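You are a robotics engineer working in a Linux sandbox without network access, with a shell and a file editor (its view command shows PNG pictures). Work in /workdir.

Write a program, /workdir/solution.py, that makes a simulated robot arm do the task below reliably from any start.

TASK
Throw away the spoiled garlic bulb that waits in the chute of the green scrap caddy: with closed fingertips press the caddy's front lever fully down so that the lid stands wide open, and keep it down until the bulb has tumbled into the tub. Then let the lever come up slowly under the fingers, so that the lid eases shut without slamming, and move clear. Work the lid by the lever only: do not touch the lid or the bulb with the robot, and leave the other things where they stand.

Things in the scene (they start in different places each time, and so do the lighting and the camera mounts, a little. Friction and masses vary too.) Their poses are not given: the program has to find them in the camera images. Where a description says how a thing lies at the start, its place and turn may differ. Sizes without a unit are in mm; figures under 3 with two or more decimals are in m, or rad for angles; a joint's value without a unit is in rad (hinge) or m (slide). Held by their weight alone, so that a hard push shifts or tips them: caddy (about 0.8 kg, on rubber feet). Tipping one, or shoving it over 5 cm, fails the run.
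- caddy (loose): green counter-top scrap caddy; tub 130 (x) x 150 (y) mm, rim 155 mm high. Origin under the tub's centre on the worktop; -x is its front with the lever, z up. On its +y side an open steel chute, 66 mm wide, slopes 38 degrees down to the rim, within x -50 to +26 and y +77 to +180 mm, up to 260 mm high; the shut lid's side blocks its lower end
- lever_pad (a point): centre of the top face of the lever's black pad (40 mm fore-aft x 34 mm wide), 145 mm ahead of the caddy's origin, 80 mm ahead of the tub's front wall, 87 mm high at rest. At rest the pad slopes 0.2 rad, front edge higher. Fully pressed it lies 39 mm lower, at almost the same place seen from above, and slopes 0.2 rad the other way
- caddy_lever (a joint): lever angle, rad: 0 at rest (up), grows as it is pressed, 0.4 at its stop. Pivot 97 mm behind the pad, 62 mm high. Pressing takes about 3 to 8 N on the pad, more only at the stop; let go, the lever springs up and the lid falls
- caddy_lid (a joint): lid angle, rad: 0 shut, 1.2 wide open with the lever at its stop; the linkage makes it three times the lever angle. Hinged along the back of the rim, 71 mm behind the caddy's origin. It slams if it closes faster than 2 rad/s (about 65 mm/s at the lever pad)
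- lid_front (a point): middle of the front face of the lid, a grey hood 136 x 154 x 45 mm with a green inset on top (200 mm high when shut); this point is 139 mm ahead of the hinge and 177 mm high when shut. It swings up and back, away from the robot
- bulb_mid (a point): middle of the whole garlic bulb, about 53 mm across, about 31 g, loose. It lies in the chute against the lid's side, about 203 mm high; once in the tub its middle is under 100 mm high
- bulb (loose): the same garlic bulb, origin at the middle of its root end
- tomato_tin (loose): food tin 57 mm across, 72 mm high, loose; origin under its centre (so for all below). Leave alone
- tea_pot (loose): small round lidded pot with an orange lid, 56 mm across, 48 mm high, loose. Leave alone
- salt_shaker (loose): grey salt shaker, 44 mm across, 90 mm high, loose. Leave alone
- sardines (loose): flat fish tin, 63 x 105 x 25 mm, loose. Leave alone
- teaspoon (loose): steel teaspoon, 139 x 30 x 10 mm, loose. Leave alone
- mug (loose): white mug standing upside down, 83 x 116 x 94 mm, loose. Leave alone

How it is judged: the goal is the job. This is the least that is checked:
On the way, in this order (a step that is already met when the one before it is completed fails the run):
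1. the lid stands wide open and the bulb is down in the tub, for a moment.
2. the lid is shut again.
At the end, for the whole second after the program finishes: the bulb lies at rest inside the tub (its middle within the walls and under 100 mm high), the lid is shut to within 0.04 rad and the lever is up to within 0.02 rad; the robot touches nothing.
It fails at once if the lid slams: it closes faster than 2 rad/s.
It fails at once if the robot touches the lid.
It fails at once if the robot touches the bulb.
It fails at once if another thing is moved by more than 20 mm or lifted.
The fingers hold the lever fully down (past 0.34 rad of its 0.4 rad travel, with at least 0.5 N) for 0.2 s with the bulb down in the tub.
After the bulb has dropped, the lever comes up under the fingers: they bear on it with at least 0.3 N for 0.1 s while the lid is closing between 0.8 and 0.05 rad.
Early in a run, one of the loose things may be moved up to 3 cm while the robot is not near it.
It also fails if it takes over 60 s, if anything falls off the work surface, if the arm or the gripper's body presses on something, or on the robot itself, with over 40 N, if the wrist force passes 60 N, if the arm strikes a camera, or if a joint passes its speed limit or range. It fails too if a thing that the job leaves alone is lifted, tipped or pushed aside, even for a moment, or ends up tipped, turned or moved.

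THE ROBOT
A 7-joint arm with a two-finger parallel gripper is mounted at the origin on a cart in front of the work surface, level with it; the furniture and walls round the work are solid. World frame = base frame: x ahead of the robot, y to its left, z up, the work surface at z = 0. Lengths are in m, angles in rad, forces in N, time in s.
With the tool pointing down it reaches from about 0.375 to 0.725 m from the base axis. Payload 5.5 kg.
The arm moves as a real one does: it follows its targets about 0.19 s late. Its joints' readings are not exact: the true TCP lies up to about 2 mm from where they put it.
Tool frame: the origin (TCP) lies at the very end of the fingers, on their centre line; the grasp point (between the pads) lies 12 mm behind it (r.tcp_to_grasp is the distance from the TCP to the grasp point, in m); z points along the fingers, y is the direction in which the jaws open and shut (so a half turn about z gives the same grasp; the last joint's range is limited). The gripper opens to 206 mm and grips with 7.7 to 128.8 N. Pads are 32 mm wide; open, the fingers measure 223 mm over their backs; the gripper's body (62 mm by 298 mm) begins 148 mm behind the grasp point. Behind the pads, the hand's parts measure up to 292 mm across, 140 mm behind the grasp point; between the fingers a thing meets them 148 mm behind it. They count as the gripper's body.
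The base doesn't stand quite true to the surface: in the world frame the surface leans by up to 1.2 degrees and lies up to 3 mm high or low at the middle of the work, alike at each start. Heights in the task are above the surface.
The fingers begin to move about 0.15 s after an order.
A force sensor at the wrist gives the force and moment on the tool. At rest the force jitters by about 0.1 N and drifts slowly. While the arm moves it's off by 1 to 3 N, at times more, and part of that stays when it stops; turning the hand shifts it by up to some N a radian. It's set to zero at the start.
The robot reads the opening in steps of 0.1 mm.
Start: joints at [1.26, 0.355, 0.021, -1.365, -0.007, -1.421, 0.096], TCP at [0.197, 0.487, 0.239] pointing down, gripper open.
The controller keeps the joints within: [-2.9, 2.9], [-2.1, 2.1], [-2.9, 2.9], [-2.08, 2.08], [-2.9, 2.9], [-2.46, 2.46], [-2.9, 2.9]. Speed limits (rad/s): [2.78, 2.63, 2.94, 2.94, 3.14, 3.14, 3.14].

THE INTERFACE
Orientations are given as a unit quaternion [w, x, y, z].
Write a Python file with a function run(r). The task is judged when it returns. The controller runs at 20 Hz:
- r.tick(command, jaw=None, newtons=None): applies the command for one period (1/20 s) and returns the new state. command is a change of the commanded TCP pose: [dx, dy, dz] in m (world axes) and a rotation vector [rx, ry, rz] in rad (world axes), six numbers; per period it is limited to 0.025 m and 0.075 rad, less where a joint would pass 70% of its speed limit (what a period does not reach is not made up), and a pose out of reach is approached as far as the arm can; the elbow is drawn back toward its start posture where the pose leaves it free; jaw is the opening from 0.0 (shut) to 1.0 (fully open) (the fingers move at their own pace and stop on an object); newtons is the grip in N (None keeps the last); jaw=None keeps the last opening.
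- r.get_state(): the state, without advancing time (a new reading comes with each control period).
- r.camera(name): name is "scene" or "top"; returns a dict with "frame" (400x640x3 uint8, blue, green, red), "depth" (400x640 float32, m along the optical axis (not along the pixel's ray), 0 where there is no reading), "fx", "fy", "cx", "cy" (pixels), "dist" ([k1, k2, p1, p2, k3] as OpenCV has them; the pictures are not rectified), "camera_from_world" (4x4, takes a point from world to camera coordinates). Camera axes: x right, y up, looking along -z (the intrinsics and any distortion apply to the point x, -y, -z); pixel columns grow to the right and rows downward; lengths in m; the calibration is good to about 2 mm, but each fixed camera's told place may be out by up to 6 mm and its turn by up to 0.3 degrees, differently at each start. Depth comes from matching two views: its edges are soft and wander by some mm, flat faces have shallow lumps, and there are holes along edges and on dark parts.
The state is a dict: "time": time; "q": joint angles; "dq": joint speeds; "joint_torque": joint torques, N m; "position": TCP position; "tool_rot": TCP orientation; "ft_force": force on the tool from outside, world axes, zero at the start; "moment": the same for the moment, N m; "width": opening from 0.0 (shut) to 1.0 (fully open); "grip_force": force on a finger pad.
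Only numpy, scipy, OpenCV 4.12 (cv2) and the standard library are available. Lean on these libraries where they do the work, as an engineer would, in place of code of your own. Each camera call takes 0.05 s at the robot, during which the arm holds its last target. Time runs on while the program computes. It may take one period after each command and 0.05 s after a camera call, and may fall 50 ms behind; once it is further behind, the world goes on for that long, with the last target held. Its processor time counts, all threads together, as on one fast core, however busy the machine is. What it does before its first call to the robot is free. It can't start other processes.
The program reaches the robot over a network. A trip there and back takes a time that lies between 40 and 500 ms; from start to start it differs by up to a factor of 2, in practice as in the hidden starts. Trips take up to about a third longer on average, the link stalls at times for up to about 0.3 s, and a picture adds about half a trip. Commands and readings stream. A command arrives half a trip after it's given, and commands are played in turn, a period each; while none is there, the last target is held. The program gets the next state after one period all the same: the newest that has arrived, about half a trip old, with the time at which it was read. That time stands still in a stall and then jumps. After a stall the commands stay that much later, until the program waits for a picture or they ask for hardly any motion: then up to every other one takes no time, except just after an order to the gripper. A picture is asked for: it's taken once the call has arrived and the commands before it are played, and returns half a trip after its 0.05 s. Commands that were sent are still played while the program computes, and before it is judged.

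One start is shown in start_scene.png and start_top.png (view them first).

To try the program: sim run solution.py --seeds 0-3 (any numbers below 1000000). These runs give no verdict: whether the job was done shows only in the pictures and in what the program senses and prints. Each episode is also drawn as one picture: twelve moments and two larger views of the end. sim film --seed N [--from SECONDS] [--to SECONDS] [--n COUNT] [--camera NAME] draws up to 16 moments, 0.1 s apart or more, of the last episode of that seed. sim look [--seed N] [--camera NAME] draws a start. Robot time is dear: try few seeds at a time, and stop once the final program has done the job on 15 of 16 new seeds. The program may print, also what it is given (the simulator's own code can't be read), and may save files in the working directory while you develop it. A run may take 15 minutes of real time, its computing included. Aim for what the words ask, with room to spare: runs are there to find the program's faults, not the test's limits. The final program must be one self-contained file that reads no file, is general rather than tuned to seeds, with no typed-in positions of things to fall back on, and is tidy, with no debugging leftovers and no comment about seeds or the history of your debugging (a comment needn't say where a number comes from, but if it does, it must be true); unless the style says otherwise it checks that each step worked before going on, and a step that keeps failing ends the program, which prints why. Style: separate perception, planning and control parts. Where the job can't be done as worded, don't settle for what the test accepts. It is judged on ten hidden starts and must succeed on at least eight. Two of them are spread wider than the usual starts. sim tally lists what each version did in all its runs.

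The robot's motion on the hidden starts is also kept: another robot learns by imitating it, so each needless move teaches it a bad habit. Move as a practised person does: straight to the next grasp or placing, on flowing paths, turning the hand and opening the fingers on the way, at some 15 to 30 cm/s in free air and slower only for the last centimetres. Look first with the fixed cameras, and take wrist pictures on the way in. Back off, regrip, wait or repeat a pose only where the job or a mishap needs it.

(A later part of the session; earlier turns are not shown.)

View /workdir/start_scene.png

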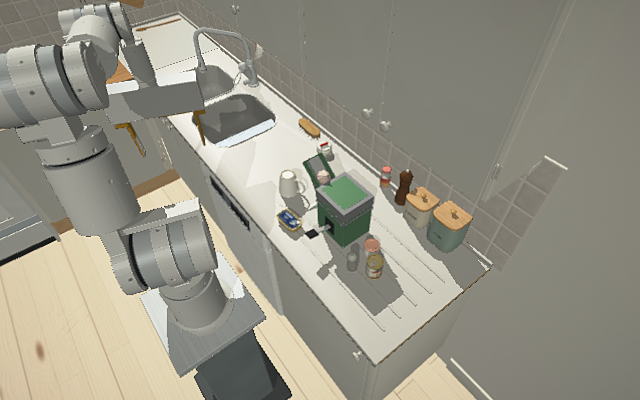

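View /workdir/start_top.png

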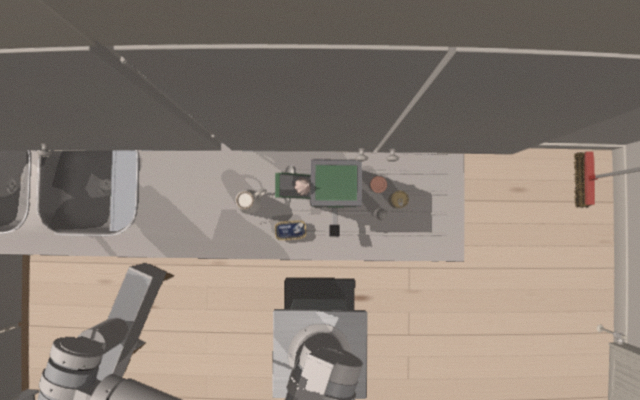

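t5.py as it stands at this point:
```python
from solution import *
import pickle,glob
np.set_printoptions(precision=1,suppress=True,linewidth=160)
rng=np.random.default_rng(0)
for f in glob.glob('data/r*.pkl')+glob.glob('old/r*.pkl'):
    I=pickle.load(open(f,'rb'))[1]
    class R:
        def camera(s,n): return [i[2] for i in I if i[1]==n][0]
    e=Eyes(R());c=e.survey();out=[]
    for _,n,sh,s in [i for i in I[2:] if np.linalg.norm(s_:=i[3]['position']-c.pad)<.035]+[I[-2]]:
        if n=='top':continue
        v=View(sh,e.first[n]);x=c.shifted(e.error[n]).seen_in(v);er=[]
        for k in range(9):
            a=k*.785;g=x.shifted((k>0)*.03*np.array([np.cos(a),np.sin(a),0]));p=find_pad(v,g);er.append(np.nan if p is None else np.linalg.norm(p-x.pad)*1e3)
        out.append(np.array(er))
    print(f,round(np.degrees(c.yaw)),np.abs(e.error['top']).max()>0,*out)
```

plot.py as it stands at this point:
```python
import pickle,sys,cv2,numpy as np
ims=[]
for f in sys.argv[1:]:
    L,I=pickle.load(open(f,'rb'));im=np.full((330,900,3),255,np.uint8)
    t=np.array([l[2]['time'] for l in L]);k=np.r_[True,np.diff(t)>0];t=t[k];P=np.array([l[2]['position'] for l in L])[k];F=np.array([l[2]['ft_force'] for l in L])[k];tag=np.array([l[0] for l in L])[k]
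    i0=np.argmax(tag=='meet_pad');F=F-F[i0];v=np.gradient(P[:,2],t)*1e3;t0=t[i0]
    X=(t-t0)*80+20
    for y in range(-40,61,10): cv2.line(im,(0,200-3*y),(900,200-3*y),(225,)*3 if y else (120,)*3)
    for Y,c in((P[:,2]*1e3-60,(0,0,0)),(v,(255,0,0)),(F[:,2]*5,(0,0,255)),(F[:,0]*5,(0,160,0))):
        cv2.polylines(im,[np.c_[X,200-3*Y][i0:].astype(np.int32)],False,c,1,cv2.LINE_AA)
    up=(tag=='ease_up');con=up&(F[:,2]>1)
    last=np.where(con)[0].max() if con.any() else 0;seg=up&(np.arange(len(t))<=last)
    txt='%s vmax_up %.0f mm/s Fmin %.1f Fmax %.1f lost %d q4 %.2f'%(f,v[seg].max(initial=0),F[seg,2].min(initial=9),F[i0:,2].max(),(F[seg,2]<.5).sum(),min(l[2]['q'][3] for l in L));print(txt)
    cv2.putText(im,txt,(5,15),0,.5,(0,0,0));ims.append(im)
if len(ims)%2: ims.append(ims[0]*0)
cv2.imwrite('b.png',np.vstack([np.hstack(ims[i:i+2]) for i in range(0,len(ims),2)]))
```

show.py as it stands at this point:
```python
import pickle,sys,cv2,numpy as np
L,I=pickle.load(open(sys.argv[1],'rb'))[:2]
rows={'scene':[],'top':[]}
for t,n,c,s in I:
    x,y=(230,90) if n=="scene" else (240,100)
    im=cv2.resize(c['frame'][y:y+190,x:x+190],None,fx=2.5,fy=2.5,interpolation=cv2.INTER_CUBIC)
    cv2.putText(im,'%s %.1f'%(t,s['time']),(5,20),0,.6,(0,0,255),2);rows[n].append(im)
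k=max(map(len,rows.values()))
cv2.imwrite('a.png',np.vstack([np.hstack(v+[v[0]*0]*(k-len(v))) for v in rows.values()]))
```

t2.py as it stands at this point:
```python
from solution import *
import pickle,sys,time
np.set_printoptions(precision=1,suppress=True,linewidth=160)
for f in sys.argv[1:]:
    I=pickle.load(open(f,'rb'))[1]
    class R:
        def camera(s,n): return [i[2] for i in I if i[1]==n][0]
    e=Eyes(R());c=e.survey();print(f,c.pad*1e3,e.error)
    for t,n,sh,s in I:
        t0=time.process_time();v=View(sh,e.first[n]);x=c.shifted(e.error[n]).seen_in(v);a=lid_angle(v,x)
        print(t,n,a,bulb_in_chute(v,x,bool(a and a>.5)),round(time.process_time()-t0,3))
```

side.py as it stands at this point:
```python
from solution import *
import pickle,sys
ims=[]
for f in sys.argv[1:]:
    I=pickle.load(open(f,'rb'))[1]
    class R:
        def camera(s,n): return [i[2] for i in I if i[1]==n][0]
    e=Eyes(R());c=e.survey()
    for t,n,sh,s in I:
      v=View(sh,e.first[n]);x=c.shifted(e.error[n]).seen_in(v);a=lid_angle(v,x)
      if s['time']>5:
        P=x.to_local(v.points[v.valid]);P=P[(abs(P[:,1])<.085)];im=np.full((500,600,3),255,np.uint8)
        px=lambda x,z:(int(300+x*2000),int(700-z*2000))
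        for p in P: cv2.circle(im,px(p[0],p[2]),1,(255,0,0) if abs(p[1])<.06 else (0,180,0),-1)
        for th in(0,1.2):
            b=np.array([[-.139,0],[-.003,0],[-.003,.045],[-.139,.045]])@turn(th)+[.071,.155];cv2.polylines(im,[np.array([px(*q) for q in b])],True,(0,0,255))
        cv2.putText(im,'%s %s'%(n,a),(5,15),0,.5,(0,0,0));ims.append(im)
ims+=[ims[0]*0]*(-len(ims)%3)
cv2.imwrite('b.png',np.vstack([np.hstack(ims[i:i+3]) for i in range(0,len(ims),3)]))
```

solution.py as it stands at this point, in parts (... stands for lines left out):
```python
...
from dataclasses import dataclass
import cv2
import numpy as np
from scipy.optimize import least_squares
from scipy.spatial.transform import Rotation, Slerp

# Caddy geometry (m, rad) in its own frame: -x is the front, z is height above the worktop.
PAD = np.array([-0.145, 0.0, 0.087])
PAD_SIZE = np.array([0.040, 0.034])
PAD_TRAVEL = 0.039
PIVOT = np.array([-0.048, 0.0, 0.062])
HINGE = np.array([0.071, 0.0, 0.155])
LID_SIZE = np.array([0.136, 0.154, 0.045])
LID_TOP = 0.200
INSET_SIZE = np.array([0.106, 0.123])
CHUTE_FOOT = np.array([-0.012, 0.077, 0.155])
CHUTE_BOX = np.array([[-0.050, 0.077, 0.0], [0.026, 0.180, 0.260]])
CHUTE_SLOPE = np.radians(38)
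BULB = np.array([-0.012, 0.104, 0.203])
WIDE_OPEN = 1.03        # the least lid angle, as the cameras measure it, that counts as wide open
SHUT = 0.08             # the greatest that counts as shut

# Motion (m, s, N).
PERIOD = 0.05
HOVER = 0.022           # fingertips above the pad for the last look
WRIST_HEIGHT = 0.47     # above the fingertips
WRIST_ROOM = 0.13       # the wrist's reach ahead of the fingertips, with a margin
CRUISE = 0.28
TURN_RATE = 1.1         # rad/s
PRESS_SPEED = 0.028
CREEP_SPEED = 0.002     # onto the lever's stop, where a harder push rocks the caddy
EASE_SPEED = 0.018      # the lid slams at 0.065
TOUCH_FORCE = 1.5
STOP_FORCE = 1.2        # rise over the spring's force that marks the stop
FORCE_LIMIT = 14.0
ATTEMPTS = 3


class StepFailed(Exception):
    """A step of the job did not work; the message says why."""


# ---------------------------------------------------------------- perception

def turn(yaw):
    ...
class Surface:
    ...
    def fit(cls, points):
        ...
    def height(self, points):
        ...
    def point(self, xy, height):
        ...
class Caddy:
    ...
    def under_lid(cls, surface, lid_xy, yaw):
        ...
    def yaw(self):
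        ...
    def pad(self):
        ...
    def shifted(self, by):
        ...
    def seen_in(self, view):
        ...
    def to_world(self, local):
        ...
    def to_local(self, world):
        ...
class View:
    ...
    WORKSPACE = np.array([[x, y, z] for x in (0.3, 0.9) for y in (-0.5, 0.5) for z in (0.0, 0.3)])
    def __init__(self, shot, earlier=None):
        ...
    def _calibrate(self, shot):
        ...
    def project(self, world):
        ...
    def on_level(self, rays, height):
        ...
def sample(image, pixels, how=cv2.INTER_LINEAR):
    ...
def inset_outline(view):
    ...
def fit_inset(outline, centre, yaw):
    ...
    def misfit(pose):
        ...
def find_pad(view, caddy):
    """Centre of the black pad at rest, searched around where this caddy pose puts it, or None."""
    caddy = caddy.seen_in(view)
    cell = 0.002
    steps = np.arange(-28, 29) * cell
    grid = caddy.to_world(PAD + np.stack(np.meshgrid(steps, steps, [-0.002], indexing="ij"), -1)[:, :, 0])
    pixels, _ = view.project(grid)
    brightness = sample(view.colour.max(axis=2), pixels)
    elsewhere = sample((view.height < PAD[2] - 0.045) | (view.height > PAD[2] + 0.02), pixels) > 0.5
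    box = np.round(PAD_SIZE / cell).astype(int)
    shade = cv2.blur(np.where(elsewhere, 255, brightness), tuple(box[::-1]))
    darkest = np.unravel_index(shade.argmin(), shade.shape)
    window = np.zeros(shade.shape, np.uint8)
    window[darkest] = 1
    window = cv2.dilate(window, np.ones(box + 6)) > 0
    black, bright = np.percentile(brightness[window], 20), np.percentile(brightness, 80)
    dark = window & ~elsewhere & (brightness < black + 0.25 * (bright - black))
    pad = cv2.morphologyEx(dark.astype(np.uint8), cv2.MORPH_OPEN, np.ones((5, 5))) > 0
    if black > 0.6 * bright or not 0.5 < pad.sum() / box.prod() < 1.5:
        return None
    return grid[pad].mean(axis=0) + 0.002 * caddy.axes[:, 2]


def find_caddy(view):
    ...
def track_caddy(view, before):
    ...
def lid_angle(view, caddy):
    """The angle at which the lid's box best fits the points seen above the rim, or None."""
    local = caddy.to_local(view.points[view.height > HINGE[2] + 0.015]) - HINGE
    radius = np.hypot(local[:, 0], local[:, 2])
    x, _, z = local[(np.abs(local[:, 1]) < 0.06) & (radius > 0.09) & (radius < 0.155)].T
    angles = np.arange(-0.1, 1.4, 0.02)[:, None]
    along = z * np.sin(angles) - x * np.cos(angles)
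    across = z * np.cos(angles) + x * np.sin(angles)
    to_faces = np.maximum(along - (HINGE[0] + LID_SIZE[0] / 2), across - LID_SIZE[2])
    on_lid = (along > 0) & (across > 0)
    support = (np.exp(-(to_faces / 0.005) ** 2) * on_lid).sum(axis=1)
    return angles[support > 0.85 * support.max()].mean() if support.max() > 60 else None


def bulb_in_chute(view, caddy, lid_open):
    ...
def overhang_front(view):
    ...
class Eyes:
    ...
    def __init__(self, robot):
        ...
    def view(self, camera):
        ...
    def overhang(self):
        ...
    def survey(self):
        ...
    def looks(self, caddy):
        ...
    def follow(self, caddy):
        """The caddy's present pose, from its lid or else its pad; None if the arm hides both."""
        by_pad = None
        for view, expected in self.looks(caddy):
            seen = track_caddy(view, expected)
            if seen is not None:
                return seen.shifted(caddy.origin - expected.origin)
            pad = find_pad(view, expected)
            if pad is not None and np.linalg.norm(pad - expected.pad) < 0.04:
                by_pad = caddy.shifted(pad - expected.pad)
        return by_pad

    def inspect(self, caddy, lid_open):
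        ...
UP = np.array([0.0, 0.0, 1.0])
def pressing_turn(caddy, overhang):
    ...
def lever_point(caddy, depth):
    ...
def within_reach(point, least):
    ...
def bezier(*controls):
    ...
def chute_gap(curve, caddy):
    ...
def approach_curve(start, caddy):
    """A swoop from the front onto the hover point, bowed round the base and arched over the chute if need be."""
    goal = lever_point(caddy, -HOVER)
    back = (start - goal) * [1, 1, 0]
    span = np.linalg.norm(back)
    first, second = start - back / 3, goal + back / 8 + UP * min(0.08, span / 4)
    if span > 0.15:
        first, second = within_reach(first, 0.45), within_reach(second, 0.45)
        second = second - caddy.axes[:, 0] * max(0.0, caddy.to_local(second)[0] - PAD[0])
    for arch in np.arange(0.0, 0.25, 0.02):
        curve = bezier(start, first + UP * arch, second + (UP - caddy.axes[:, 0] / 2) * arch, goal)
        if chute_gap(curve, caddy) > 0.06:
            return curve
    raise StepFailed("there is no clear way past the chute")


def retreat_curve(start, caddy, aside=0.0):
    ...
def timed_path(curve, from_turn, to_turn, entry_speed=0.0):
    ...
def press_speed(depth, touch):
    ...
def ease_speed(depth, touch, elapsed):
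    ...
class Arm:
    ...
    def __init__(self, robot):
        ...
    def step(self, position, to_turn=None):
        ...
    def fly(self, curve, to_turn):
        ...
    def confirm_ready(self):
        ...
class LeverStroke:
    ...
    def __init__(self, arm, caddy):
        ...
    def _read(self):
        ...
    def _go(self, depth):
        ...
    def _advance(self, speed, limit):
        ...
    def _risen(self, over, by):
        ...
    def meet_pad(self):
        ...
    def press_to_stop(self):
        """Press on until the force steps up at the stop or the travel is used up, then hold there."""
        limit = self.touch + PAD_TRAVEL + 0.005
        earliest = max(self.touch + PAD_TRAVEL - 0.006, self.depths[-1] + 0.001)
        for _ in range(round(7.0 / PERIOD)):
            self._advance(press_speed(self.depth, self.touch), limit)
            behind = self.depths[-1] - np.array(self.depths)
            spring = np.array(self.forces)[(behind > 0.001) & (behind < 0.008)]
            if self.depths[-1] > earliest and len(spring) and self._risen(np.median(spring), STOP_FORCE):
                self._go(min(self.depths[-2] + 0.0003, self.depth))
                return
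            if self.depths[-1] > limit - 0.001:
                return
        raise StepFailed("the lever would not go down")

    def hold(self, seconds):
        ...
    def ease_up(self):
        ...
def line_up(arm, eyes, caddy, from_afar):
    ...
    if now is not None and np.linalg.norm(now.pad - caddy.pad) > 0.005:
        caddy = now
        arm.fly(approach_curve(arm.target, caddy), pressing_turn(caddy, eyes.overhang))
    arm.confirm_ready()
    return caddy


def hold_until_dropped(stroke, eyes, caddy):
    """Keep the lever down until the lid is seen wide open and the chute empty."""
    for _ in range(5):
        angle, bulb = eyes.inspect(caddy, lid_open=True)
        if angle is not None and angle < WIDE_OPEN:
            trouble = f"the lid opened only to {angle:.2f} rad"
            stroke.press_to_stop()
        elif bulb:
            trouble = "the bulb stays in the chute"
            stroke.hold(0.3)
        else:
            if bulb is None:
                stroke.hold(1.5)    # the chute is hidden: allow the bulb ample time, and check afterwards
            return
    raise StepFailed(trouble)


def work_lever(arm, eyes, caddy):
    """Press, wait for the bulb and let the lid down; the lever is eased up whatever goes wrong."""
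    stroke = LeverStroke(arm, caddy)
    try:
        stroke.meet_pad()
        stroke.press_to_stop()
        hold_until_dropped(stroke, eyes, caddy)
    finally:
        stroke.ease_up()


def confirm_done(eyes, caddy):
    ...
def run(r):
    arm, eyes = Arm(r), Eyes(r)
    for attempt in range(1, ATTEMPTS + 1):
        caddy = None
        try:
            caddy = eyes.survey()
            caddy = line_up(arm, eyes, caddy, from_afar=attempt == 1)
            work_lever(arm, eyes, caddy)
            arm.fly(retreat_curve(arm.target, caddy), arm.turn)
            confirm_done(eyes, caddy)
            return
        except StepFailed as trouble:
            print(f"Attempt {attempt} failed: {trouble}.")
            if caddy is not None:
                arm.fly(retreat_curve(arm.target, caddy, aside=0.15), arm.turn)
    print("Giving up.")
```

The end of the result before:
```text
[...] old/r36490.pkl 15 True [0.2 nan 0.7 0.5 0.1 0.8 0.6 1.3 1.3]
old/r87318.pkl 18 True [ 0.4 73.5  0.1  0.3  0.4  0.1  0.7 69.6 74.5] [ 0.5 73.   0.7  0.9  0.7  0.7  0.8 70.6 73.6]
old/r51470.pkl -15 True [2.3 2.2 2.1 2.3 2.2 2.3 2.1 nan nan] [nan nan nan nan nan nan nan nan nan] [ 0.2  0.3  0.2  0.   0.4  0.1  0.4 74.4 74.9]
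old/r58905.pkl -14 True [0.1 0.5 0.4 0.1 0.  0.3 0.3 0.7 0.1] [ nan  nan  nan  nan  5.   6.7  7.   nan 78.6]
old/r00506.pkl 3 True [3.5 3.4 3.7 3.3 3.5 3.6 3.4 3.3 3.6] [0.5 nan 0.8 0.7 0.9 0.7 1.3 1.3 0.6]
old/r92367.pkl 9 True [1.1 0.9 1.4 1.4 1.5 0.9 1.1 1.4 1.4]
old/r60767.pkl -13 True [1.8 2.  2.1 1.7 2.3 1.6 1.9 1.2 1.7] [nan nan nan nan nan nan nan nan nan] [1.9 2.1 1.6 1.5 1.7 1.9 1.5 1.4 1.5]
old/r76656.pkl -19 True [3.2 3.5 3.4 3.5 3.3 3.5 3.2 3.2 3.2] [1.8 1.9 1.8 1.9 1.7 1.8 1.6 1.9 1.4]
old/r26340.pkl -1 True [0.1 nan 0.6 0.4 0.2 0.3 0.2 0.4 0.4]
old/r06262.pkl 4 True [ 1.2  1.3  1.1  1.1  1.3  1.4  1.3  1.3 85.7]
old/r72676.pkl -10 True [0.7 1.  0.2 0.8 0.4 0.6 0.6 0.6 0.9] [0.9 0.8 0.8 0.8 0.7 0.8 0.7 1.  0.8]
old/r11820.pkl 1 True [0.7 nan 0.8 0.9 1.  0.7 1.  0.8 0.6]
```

```bash
cd /workdir; python3 - <<'E'
s=open('solution.py').read()
def rep(a,b):
    global s
    assert s.count(a)==1,a
    s=s.replace(a,b)
rep("    darkest = np.unravel","    shade[np.hypot(steps[:, None], steps) > PAD_SEARCH] = np.inf\n    darkest = np.unravel")
rep("PAD_TRAVEL = 0.039\n","PAD_TRAVEL = 0.039\nPAD_SEARCH = 0.035      # covers a shift of the caddy, yet falls short of the lever's black slot\n")
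rep("np.linalg.norm(pad - expected.pad) < 0.04:","np.linalg.norm(pad - expected.pad) < PAD_SEARCH:")
open('solution.py','w').write(s)
E
python3 t5.py | cut -c1-130; mv data/r*.pkl old;  cat solution.py logger.py > e.py; sim run e.py --seeds 114 | grep -v -e drawn -e printed; python3 plot.py data/r*.pkl;  python3 show.py data/r*.pkl
```

View /workdir/a.png

```text
data/r94947.pkl 8 True [1.9 1.6 1.9 1.4 1.8 2.6 2.5 2.5 2.4] [0.6 0.6 0.7 0.7 0.7 1.  0.7 1.  0.7]
old/r84790.pkl -16 True [4.4 4.7 4.7 4.7 5.  5.2 4.8 4.6 4.3] [1.6 1.2 1.4 1.4 1.2 1.3 1.5 1.4 1. ]
old/r36024.pkl -19 True [nan nan nan nan nan nan nan nan nan] [1.8 1.5 1.2 1.5 1.9 1.4 1.8 1.7 1.4]
old/r58639.pkl 14 True [1.6 1.6 1.7 1.4 1.6 1.  1.2 1.3 0.7]
old/r84498.pkl -18 True [nan nan nan nan nan nan nan nan nan] [1.7 1.2 1.1 1.1 1.3 1.1 1.3 0.8 1.1]
old/r08269.pkl -8 True [0.5 1.3 0.6 0.6 0.4 0.4 0.5 0.6 1.5] [1.6 1.8 1.5 1.8 1.7 1.5 1.7 1.4 2. ]
old/r02051.pkl 1 True [0.9 1.  0.7 1.2 1.1 0.6 1.  1.4 0.8] [1.7 1.6 1.9 1.5 1.8 2.1 1.6 1.6 1.9]
old/r23203.pkl -18 True [0.5 0.9 1.  1.2 1.  1.3 1.1 1.5 1.5] [1.3 1.1 0.9 1.1 1.  0.7 1.2 0.8 0.8]
old/r12849.pkl -16 True [0.3 0.6 0.8 0.7 0.3 0.1 0.2 0.4 0.3] [1.5 1.6 1.9 1.8 1.6 1.8 1.6 1.7 1.6]
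old/r36490.pkl 15 True [0.2 1.1 0.7 0.5 0.1 0.8 0.6 1.3 1.3]
old/r87318.pkl 18 True [0.4 0.4 0.1 0.3 0.4 0.1 0.7 0.3 0.2] [0.5 0.2 0.7 0.9 0.7 0.7 0.8 1.1 0.5]
old/r51470.pkl -15 True [2.3 2.2 2.1 2.3 2.2 2.3 2.1 2.2 2. ] [nan nan nan nan nan nan nan nan nan] [0.2 0.3 0.2 0.  0.4 0.1 0.4 0
old/r58905.pkl -14 True [0.1 0.5 0.4 0.1 0.  0.3 0.3 0.7 0.1] [nan nan nan nan 5.  6.7 7.  nan nan]
old/r00506.pkl 3 True [3.5 3.4 3.7 3.3 3.5 3.6 3.4 3.3 3.6] [0.5 0.4 0.8 0.7 0.9 0.7 1.3 1.3 0.6]
old/r92367.pkl 9 True [1.1 0.9 1.4 1.4 1.5 0.9 1.1 1.4 1.4]
old/r60767.pkl -13 True [1.8 2.  2.1 1.7 2.3 1.6 1.9 1.2 1.7] [nan nan nan nan nan nan nan nan nan] [1.9 2.1 1.6 1.5 1.7 1.9 1.5 1
old/r76656.pkl -19 True [3.2 3.5 3.4 3.5 3.3 3.5 3.2 3.2 3.2] [1.8 1.9 1.8 1.9 1.7 1.8 1.6 1.9 1.4]
old/r26340.pkl -1 True [0.1 0.2 0.6 0.4 0.2 0.3 0.2 0.4 0.4]
old/r06262.pkl 4 True [1.2 1.3 1.1 1.1 1.3 1.4 1.3 1.3 1.6]
old/r72676.pkl -10 True [0.7 1.  0.2 0.8 0.4 0.6 0.6 0.6 0.9] [0.9 0.8 0.8 0.8 0.7 0.8 0.7 1.  0.8]
old/r11820.pkl 1 True [0.7 0.9 0.8 0.9 1.  0.7 1.  0.8 0.6]
seed 114: ran (16.53 s)
  peaks (forces smoothed over 0.04 s; joint_speed as a share of its limit): {'wrist_N': 9.11, 'joint_speed': 0.25}
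    survey t=0.53 (array([ 463.1, -179. ,   91.7]), 8.2, array([2.3, 5.6, 2.6]))
    follow t=4.37 (array([-0.1, -1.9,  0. ]), 0.0)
    meet_pad t=5.72 touch 0.7
    press_to_stop t=9.37 travel 42.0 F [2.4 3.1 3.7 4.6 5.3 6.1]
    inspect t=9.96 (np.float64(1.2100000000000002), False)
    inspect t=14.57 (np.float64(-0.01999999999999999), False)
    Done: chute seen empty, lid seen shut.
    log 94947
1 run
data/r94947.pkl vmax_up 20 mm/s Fmin 1.7 Fmax 6.2 lost 0 q4 -1.72
```

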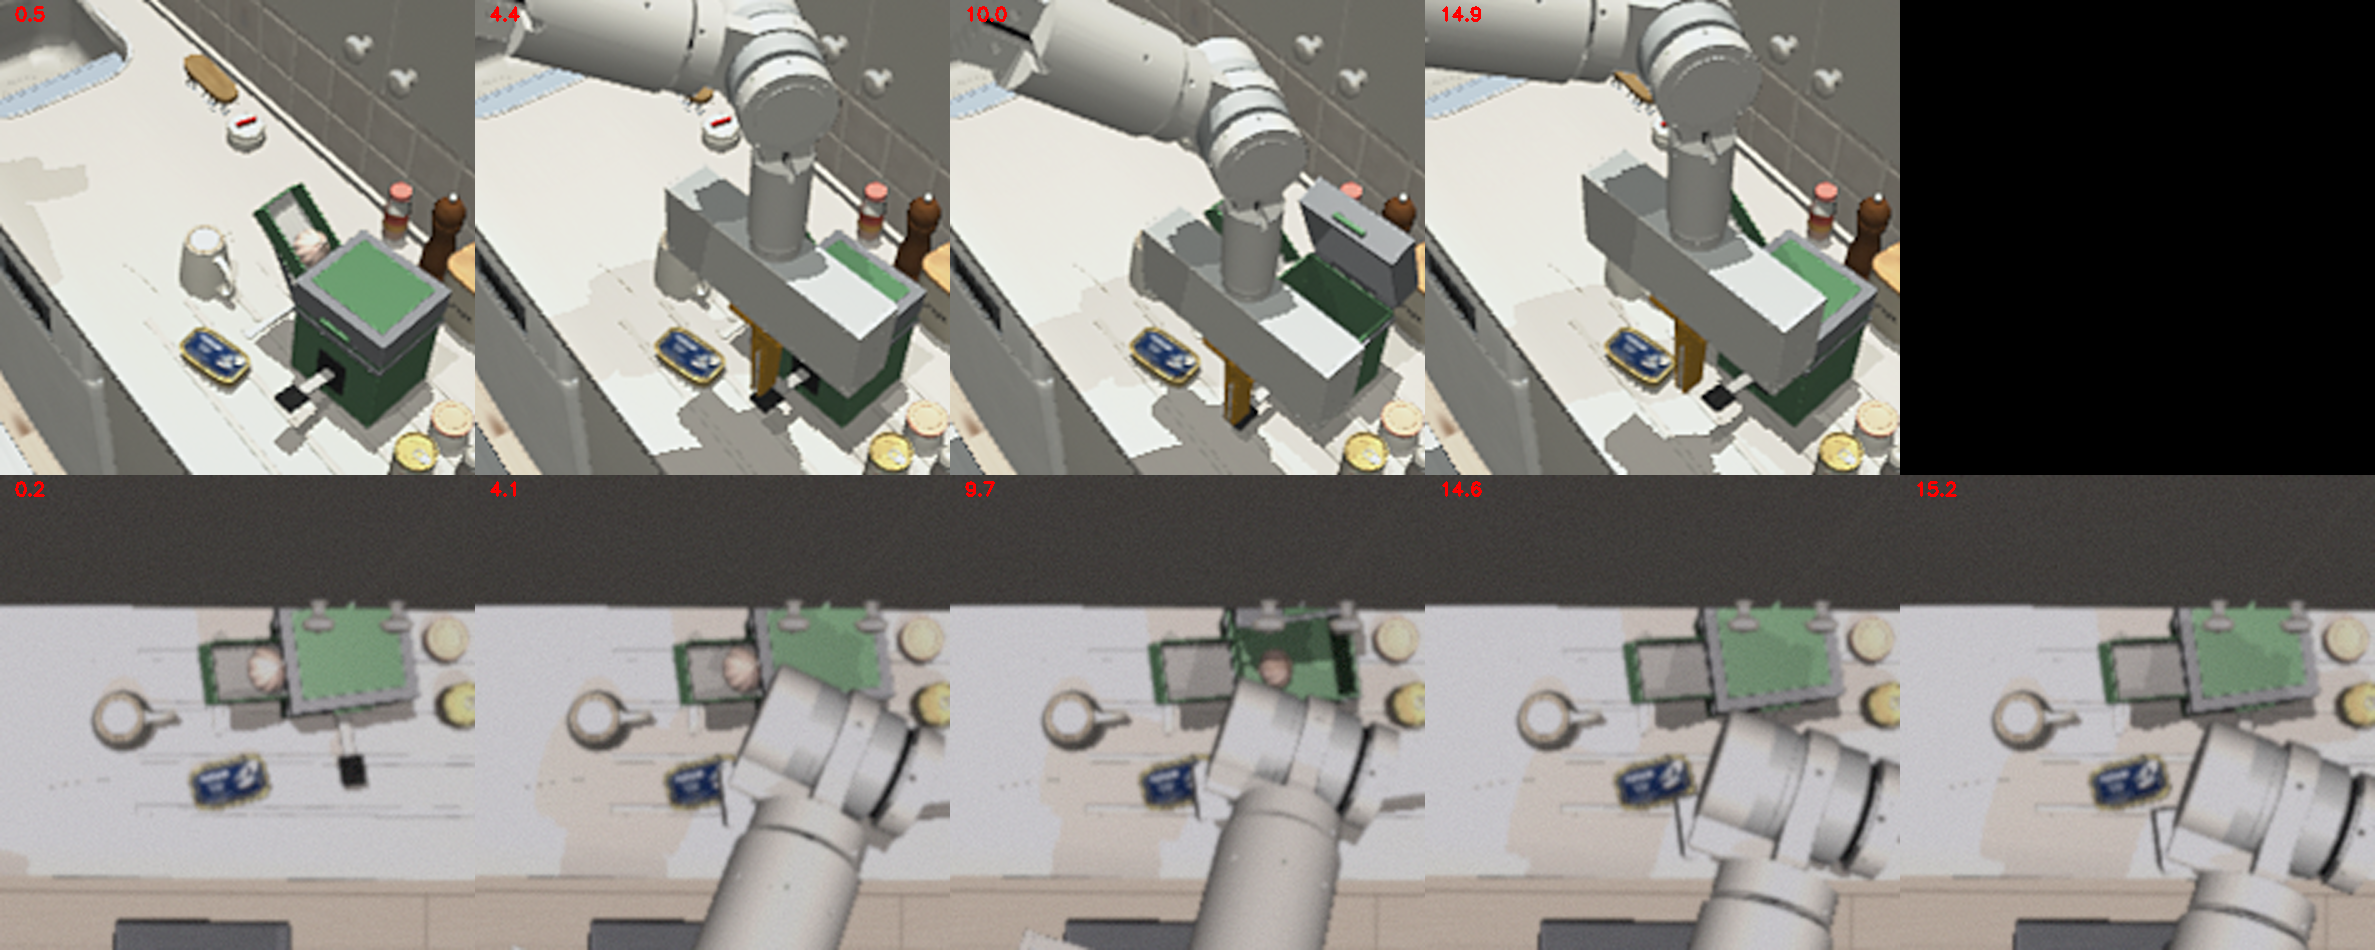

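```bash
cd /workdir; python3 - <<'E'
s=open('solution.py').read()
def rep(a,b):
    global s
    assert s.count(a)==1,a
    s=s.replace(a,b)
rep("ATTEMPTS = 3\n","ATTEMPTS = 3\nLAST_START = 36.0       # a later attempt might not end in time\n")
rep('''            if caddy is not None:
                arm.fly(retreat_curve(arm.target, caddy, aside=0.15), arm.turn)
''','''            if caddy is not None:
                arm.fly(retreat_curve(arm.target, caddy, aside=0.15), arm.turn)
            if arm.state["time"] > LAST_START:
                break
''')
rep('''"""A swoop from the front onto the hover point, bowed round the base and arched over the chute if need be."""''','''"""A swoop onto the hover point, bowed round the base and arched over the chute if need be."""''')
open('solution.py','w').write(s)
E
sim run solution.py --seeds 200-207 | grep -v -e printed
```

```text
seed 200: ran (13.03 s)
  peaks (forces smoothed over 0.04 s; joint_speed as a share of its limit): {'wrist_N': 11.05, 'joint_speed': 0.16}
    Done: chute seen empty, lid seen shut.
seed 201: ran (13.63 s)
  peaks (forces smoothed over 0.04 s; joint_speed as a share of its limit): {'wrist_N': 12.09, 'joint_speed': 0.22}
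    Done: chute seen empty, lid seen shut.
seed 202: ran (28.21 s)
  peaks (forces smoothed over 0.04 s; joint_speed as a share of its limit): {'wrist_N': 11.41, 'joint_speed': 0.24}
    Attempt 1 failed: the lid opened only to 0.91 rad.
    Done: chute seen empty, lid seen shut.
seed 203: ran (12.65 s)
  peaks (forces smoothed over 0.04 s; joint_speed as a share of its limit): {'wrist_N': 14.5, 'joint_speed': 0.21}
    Done: chute seen empty, lid seen shut.
seed 204: ran (12.63 s)
  peaks (forces smoothed over 0.04 s; joint_speed as a share of its limit): {'wrist_N': 15.98, 'joint_speed': 0.16}
    Done: chute seen empty, lid seen shut.
seed 205: ran (14.63 s)
  peaks (forces smoothed over 0.04 s; joint_speed as a share of its limit): {'wrist_N': 8.66, 'joint_speed': 0.26}
    Done: chute seen empty, lid seen shut.
seed 206: ran (14.37 s)
  peaks (forces smoothed over 0.04 s; joint_speed as a share of its limit): {'wrist_N': 9.42, 'joint_speed': 0.24}
    Done: chute seen empty, lid seen shut.
seed 207: ran (13.61 s)
  peaks (forces smoothed over 0.04 s; joint_speed as a share of its limit): {'wrist_N': 9.9, 'joint_speed': 0.24}
    Done: chute seen empty, lid seen shut.
seed 200 drawn, picture: /workdir/pics/film_46_200.png
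seed 201 drawn, picture: /workdir/pics/film_46_201.png
seed 202 drawn, picture: /workdir/pics/film_46_202.png
seed 203 drawn, picture: /workdir/pics/film_46_203.png
seed 204 drawn, picture: /workdir/pics/film_46_204.png
seed 205 drawn, picture: /workdir/pics/film_46_205.png
seed 206 drawn, picture: /workdir/pics/film_46_206.png
seed 207 drawn, picture: /workdir/pics/film_46_207.png
8 run
```

```bash
cd /workdir; mv data/r*.pkl old; (cat solution.py; echo ATTEMPTS=1; cat logger.py) > e.py; sim run e.py --seeds 202; python3 plot.py data/r*.pkl; cp b.png c.png; python3 t2.py data/r*.pkl; sed -i "s/s\['time'\]>5/s['position'][2]<.07 and len(ims)<3/" side.py; python3 side.py data/r*.pkl; python3 -c "
import cv2,numpy as np
cv2.imwrite('b.png',np.vstack([cv2.imread('b.png'),cv2.imread('c.png')]))"
```

View /workdir/b.png

View /workdir/pics/film_46_202.png

```text
seed 202: ran (18.31 s)
  peaks (forces smoothed over 0.04 s; joint_speed as a share of its limit): {'wrist_N': 11.41, 'joint_speed': 0.24}
  printed:
    survey t=0.60 (array([ 467.6, -148.2,   85.5]), 7.7, array([-3.5, -0.3, -6.2]))
    follow t=4.46 (array([-0.9, -2.2,  0.1]), 0.0)
    meet_pad t=5.66 touch -3.2
    press_to_stop t=7.51 travel 38.4 F [2.9 2.8 2.8 4.8 4.9 4.6]
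    inspect t=7.88 (np.float64(0.9900000000000002), False)
    press_to_stop t=7.97 travel 38.5 F [2.8 4.8 4.9 4.6 5.9 6. ]
    inspect t=8.32 (np.float64(0.9600000000000003), False)
    press_to_stop t=8.93 travel 39.8 F [6.  5.8 5.1 5.  5.7 5.6]
    inspect t=9.28 (np.float64(0.9000000000000001), False)
    press_to_stop t=9.93 travel 41.0 F [6.5 6.6 6.7 6.7 6.9 7.1]
    inspect t=10.65 (np.float64(0.9000000000000001), False)
    press_to_stop t=10.70 travel 41.1 F [6.6 6.7 6.7 6.9 7.1 7.7]
    inspect t=11.40 (np.float64(0.9100000000000003), False)
    press_to_stop t=11.45 travel 41.2 F [6.7 6.7 6.9 7.1 7.7 7.3]
    Attempt 1 failed: the lid opened only to 0.91 rad.
    Giving up.
    log 14445
seed 202 drawn, picture: /workdir/pics/film_47_202.png
1 run
data/r14445.pkl vmax_up 26 mm/s Fmin -0.6 Fmax 9.4 lost 1 q4 -1.79
data/r14445.pkl [ 467.6 -148.2   85.5] {'scene': array([-0., -0., -0.]), 'top': array([0., 0., 0.])}
 top 1.3877787807814457e-17 True 0.005
 scene 1.3877787807814457e-17 True 0.007
 top 1.3877787807814457e-17 True 0.005
 scene None None 0.006
 top 0.9900000000000002 False 0.005
 top 0.9600000000000003 False 0.005
 top 0.9000000000000001 False 0.005
 top None False 0.004
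 scene 0.9000000000000001 None 0.006
 top None False 0.004
 scene 0.9100000000000003 None 0.006
 scene 1.3877787807814457e-17 False 0.006
 top 1.3877787807814457e-17 False 0.005
```

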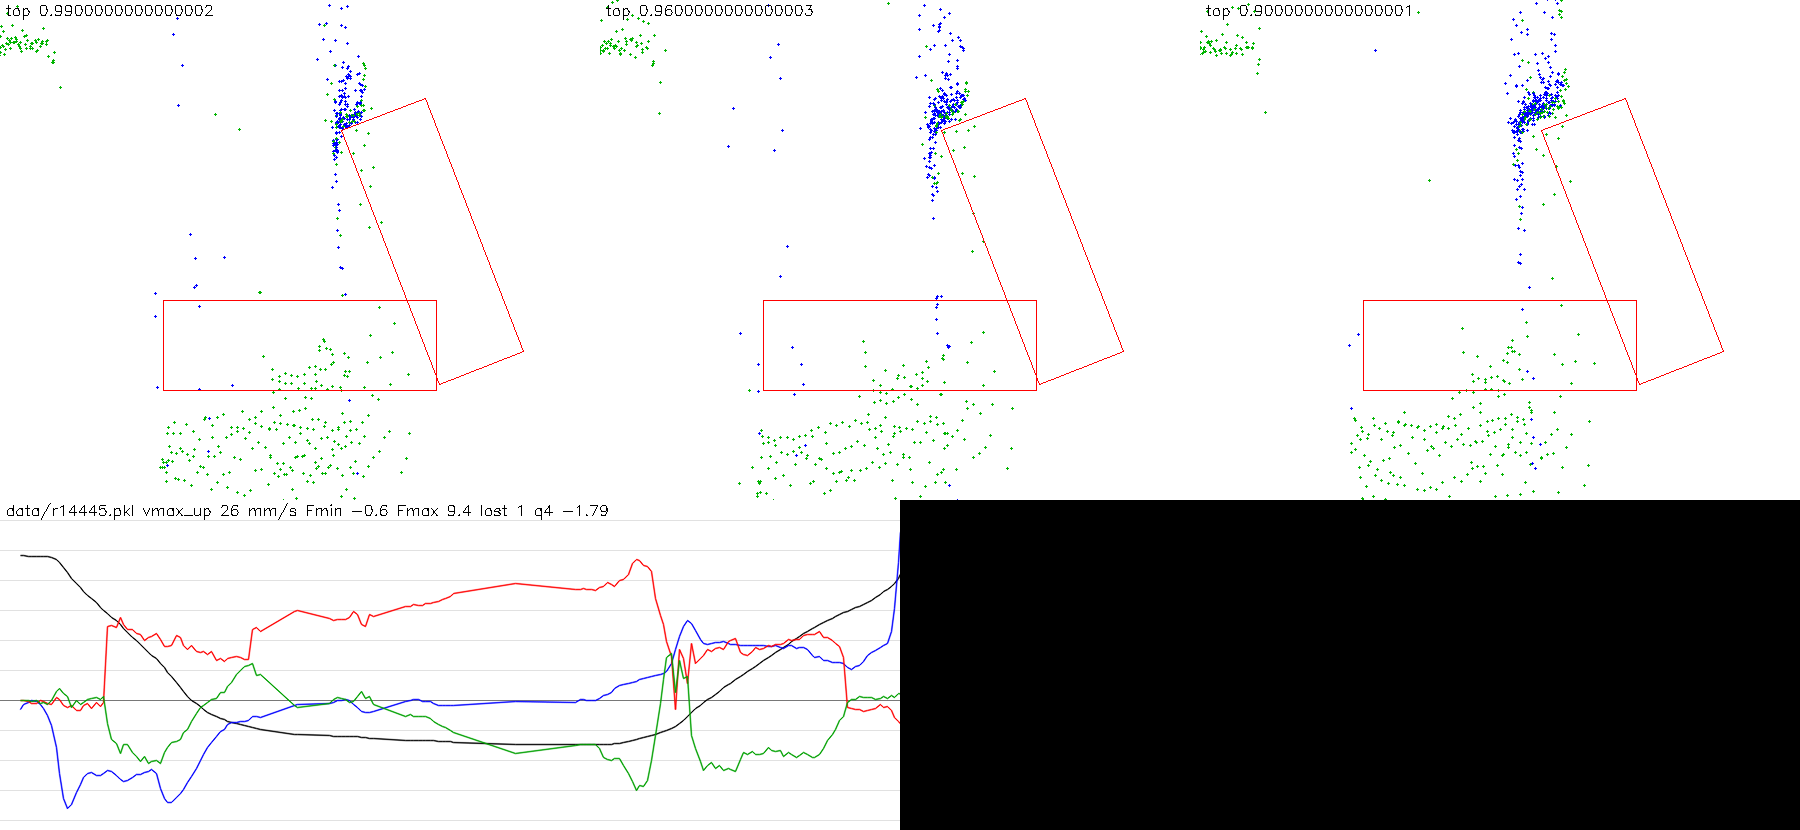

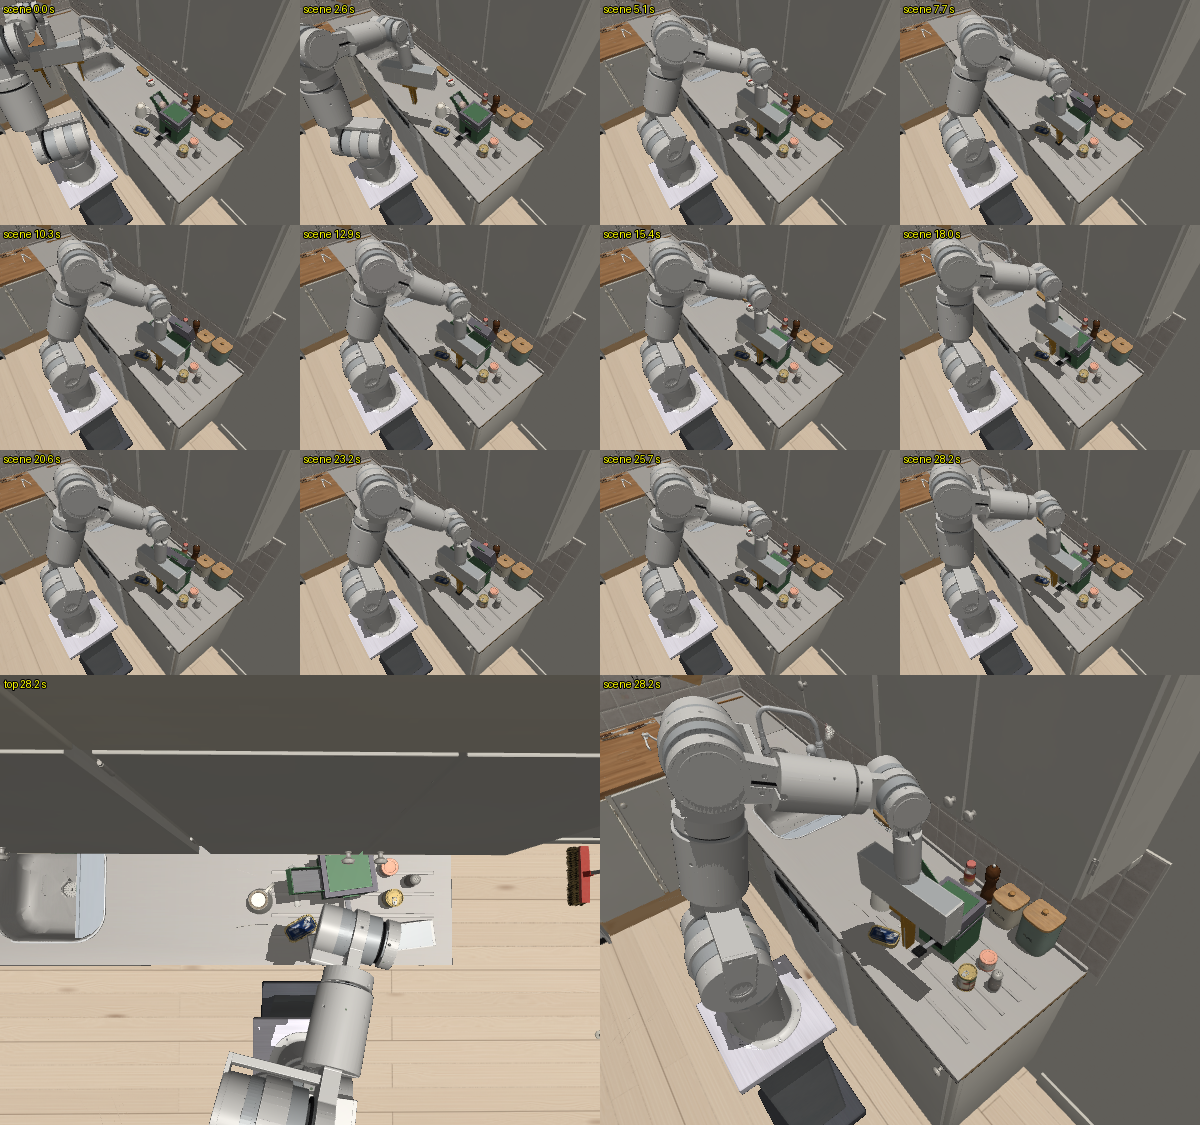

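```bash
cd /workdir; python3 - <<'E'
s=open('solution.py').read()
def rep(a,b):
    global s
    assert s.count(a)==1,a
    s=s.replace(a,b)
a=s.index('def hold_until');b=s.index('def work_lever')
s=s[:a]+'''def hold_until_dropped(stroke, eyes, caddy):
    """Keep the lever at its stop until the lid is seen open and the chute empty."""
    for _ in range(5):
        angle, bulb = eyes.inspect(caddy, lid_open=True)
        if bulb is False:
            return
        if angle is not None and angle < OPEN:
            raise StepFailed(f"the lid opened only to {angle:.2f} rad")
        if bulb is None:
            stroke.hold(1.5)    # the chute is hidden: allow the bulb ample time, and check afterwards
            return
        stroke.hold(0.3)
    raise StepFailed("the bulb stays in the chute")


'''.replace('''        if bulb is False:
            return
        if angle is not None and angle < OPEN:
            raise StepFailed(f"the lid opened only to {angle:.2f} rad")
''','''        if angle is not None and angle < OPEN:
            raise StepFailed(f"the lid opened only to {angle:.2f} rad")
        if bulb is False:
            return
''')+s[b:]
rep("WIDE_OPEN = 1.03        # the least lid angle, as the cameras measure it, that counts as wide open","OPEN = 0.8              # the least lid angle that counts as open; a partly hidden lid reads low")
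rep("SHUT = 0.08 ","SHUT = 0.10 ")
rep("angles[support > 0.85 * support.max()].mean()","angles[support > 0.85 * support.max()].max()")
rep('"""The angle at which the lid\'s box best fits','"""The widest angle at which the lid\'s box fits')
rep("earliest = max(self.touch + PAD_TRAVEL - 0.006, self.depths[-1] + 0.001)","earliest = self.touch + PAD_TRAVEL - 0.004")
open('solution.py','w').write(s)
E
python3 t2.py data/r*.pkl old/r*.pkl | awk '$1=="top"||$1=="scene"{if($2!="None")printf "%s:%.2f ",substr($1,1,1),$2; next}{printf "\n"}'; echo; mv data/r*.pkl old; cat solution.py logger.py > e.py; sim run e.py --seeds 202 | grep -v drawn; python3 plot.py data/r*.pkl
```

```text

t:0.02 s:0.02 t:0.02 t:1.06 t:1.00 t:0.94 s:0.98 s:0.98 s:0.02 t:0.02 
t:0.02 s:0.02 s:1.22 t:1.20 t:0.02 s:0.02 t:0.02 
t:0.00 s:0.00 t:0.00 s:0.02 s:0.02 s:1.26 s:0.00 s:0.02 t:0.00 
t:0.02 s:0.00 t:0.04 t:1.18 t:0.02 s:0.02 t:0.02 
t:0.02 s:0.00 s:0.02 s:1.24 s:0.00 s:0.00 t:0.02 
t:0.02 s:0.02 t:0.02 t:1.26 t:0.02 s:0.00 t:0.02 
t:0.02 s:0.02 s:0.02 t:0.02 s:0.02 s:0.02 s:1.22 s:0.02 s:0.02 t:0.02 
t:0.02 s:0.02 s:0.02 s:1.22 s:0.02 s:0.02 t:0.02 
t:0.02 s:0.02 t:0.02 s:1.28 t:0.02 s:0.04 t:0.02 
t:0.02 s:0.02 s:0.02 s:1.28 s:0.02 s:0.00 t:0.02 
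t:0.02 s:0.02 t:0.00 t:1.22 t:0.02 t:0.00 
t:0.02 s:0.02 s:0.02 s:1.24 s:0.02 s:0.02 t:0.04 
t:0.00 s:0.02 t:0.00 s:0.02 t:0.02 t:1.14 t:0.02 t:0.02 
t:0.02 s:0.02 s:0.04 s:1.22 s:0.04 s:0.02 t:0.02 
t:0.02 s:0.04 s:0.02 s:1.22 s:0.04 s:0.02 t:0.00 
t:0.04 s:0.00 s:0.02 s:1.22 s:0.00 s:0.00 t:0.04 
t:0.02 s:0.02 s:0.02 s:1.20 s:0.02 s:0.02 t:0.02 
t:0.02 s:0.02 s:0.02 s:1.24 s:0.02 s:0.02 t:0.02 
t:0.02 s:0.00 s:0.00 s:1.20 s:0.02 s:0.00 t:0.02 
t:0.04 s:0.02 t:0.04 s:1.20 t:1.20 t:0.04 t:0.04 
t:0.02 s:0.02 t:0.02 t:1.22 t:0.02 t:0.02 
t:0.00 s:0.02 t:0.00 s:1.28 t:0.00 t:0.00 
seed 202: ran (14.43 s)
  peaks (forces smoothed over 0.04 s; joint_speed as a share of its limit): {'wrist_N': 9.03, 'joint_speed': 0.24}
  printed:
    survey t=0.60 (array([ 467.6, -148.2,   85.5]), 7.7, array([-3.5, -0.3, -6.2]))
    follow t=4.46 (array([-0.9, -2.2,  0.1]), 0.0)
    meet_pad t=5.66 touch -3.2
    press_to_stop t=7.51 travel 38.4 F [2.9 2.8 2.8 4.8 4.9 4.6]
    inspect t=7.88 (np.float64(1.06), False)
    inspect t=12.34 (np.float64(0.020000000000000018), False)
    Done: chute seen empty, lid seen shut.
    log 14445
1 run
data/r14445.pkl vmax_up 21 mm/s Fmin 1.7 Fmax 7.6 lost 0 q4 -1.73
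```

```bash
cd /workdir; sim run solution.py --seeds 300-307 | grep -v -e printed -e drawn
```

```text
seed 300: ran (13.07 s)
  peaks (forces smoothed over 0.04 s; joint_speed as a share of its limit): {'wrist_N': 11.4, 'joint_speed': 0.21}
    Done: chute seen empty, lid seen shut.
seed 301: ran (13.49 s)
  peaks (forces smoothed over 0.04 s; joint_speed as a share of its limit): {'wrist_N': 6.57, 'joint_speed': 0.24}
    Done: chute seen empty, lid seen shut.
seed 302: ran (12.34 s)
  peaks (forces smoothed over 0.04 s; joint_speed as a share of its limit): {'wrist_N': 12.17, 'joint_speed': 0.19}
    Done: chute seen empty, lid seen shut.
seed 303: ran (12.49 s)
  peaks (forces smoothed over 0.04 s; joint_speed as a share of its limit): {'wrist_N': 13.7, 'joint_speed': 0.22}
    Done: chute seen empty, lid seen shut.
seed 304: ran (13.09 s)
  peaks (forces smoothed over 0.04 s; joint_speed as a share of its limit): {'wrist_N': 10.89, 'joint_speed': 0.17}
    Done: chute seen empty, lid seen shut.
seed 305: ran (13.06 s)
  peaks (forces smoothed over 0.04 s; joint_speed as a share of its limit): {'wrist_N': 14.68, 'joint_speed': 0.17}
    Done: chute seen empty, lid seen shut.
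seed 306: ran (13.64 s)
  peaks (forces smoothed over 0.04 s; joint_speed as a share of its limit): {'wrist_N': 9.93, 'joint_speed': 0.24}
    Done: chute seen empty, lid seen shut.
seed 307: ran (13.49 s)
  peaks (forces smoothed over 0.04 s; joint_speed as a share of its limit): {'wrist_N': 9.13, 'joint_speed': 0.23}
    Done: chute seen empty, lid seen shut.
8 run
```

```bash
cd /workdir; sim run solution.py --seeds 308-315 | grep -v -e printed -e drawn; sim tally | tail -2; python3 - <<'E'
import cv2,glob,numpy as np
t=[]
for s in range(300,316):
    im=cv2.imread(glob.glob('pics/film_*_%d.png'%s)[0])
    mid=cv2.resize(im[225+60:225+170,600+110:600+220],(220,220),interpolation=cv2.INTER_CUBIC)
    t.append(np.hstack([mid,im[800:1020,200:440]]))
cv2.imwrite('a.png',np.vstack([np.hstack(t[i:i+4]) for i in range(0,16,4)]))
E
```

View /workdir/a.png

```text
seed 308: ran (13.12 s)
  peaks (forces smoothed over 0.04 s; joint_speed as a share of its limit): {'wrist_N': 11.85, 'joint_speed': 0.24}
    Done: chute seen empty, lid seen shut.
seed 309: ran (13.34 s)
  peaks (forces smoothed over 0.04 s; joint_speed as a share of its limit): {'wrist_N': 13.69, 'joint_speed': 0.24}
    Done: chute seen empty, lid seen shut.
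seed 310: ran (13.37 s)
  peaks (forces smoothed over 0.04 s; joint_speed as a share of its limit): {'wrist_N': 9.88, 'joint_speed': 0.18}
    Done: chute seen empty, lid seen shut.
seed 311: ran (13.34 s)
  peaks (forces smoothed over 0.04 s; joint_speed as a share of its limit): {'wrist_N': 13.84, 'joint_speed': 0.24}
    Done: chute seen empty, lid seen shut.
seed 312: ran (13.34 s)
  peaks (forces smoothed over 0.04 s; joint_speed as a share of its limit): {'wrist_N': 6.2, 'joint_speed': 0.21}
    Done: chute seen empty, lid seen shut.
seed 313: ran (12.89 s)
  peaks (forces smoothed over 0.04 s; joint_speed as a share of its limit): {'wrist_N': 11.44, 'joint_speed': 0.21}
    Done: chute seen empty, lid seen shut.
seed 314: ran (15.09 s)
  peaks (forces smoothed over 0.04 s; joint_speed as a share of its limit): {'wrist_N': 8.31, 'joint_speed': 0.2}
    Done: chute seen empty, lid seen shut.
seed 315: ran (11.95 s)
  peaks (forces smoothed over 0.04 s; joint_speed as a share of its limit): {'wrist_N': 12.72, 'joint_speed': 0.17}
    Done: chute seen empty, lid seen shut.
8 run
version 14, e.py: 1 runs, on seeds 202; peak wrist force 9 N, highest fall 157 mm, largest shift of a thing to be left alone 0 mm
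version 15, solution.py as it stands: 16 runs, on seeds 300-315; peak wrist force 15 N, highest fall 164 mm, largest shift of a thing to be left alone 0 mm
```

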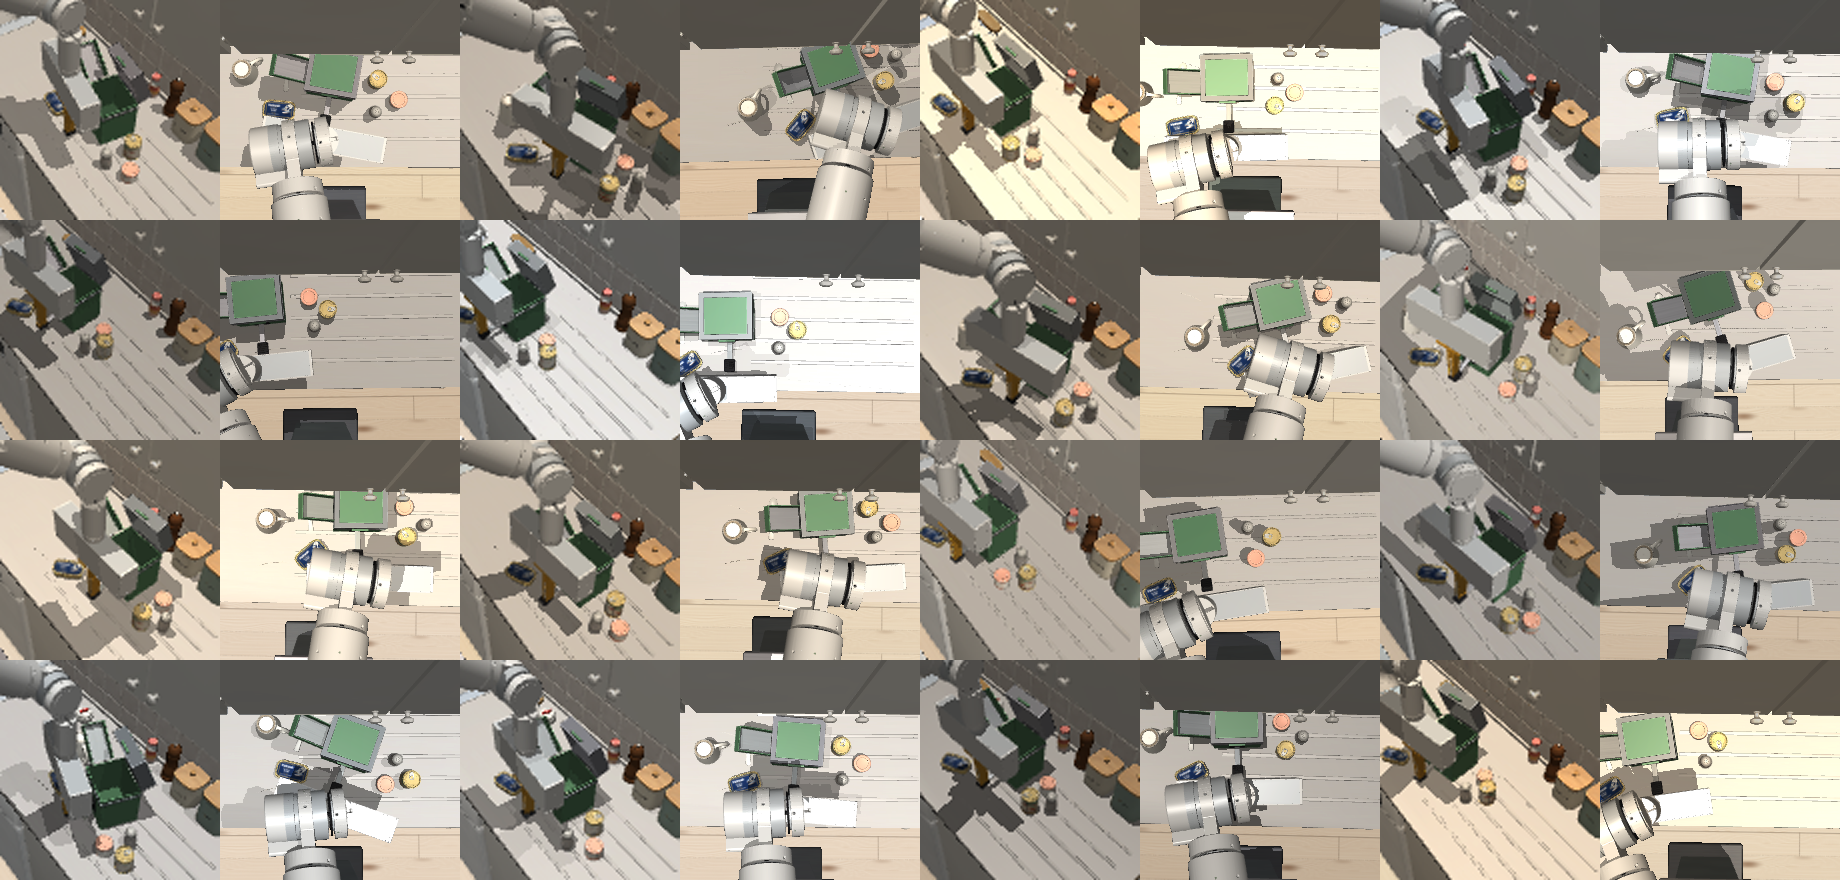

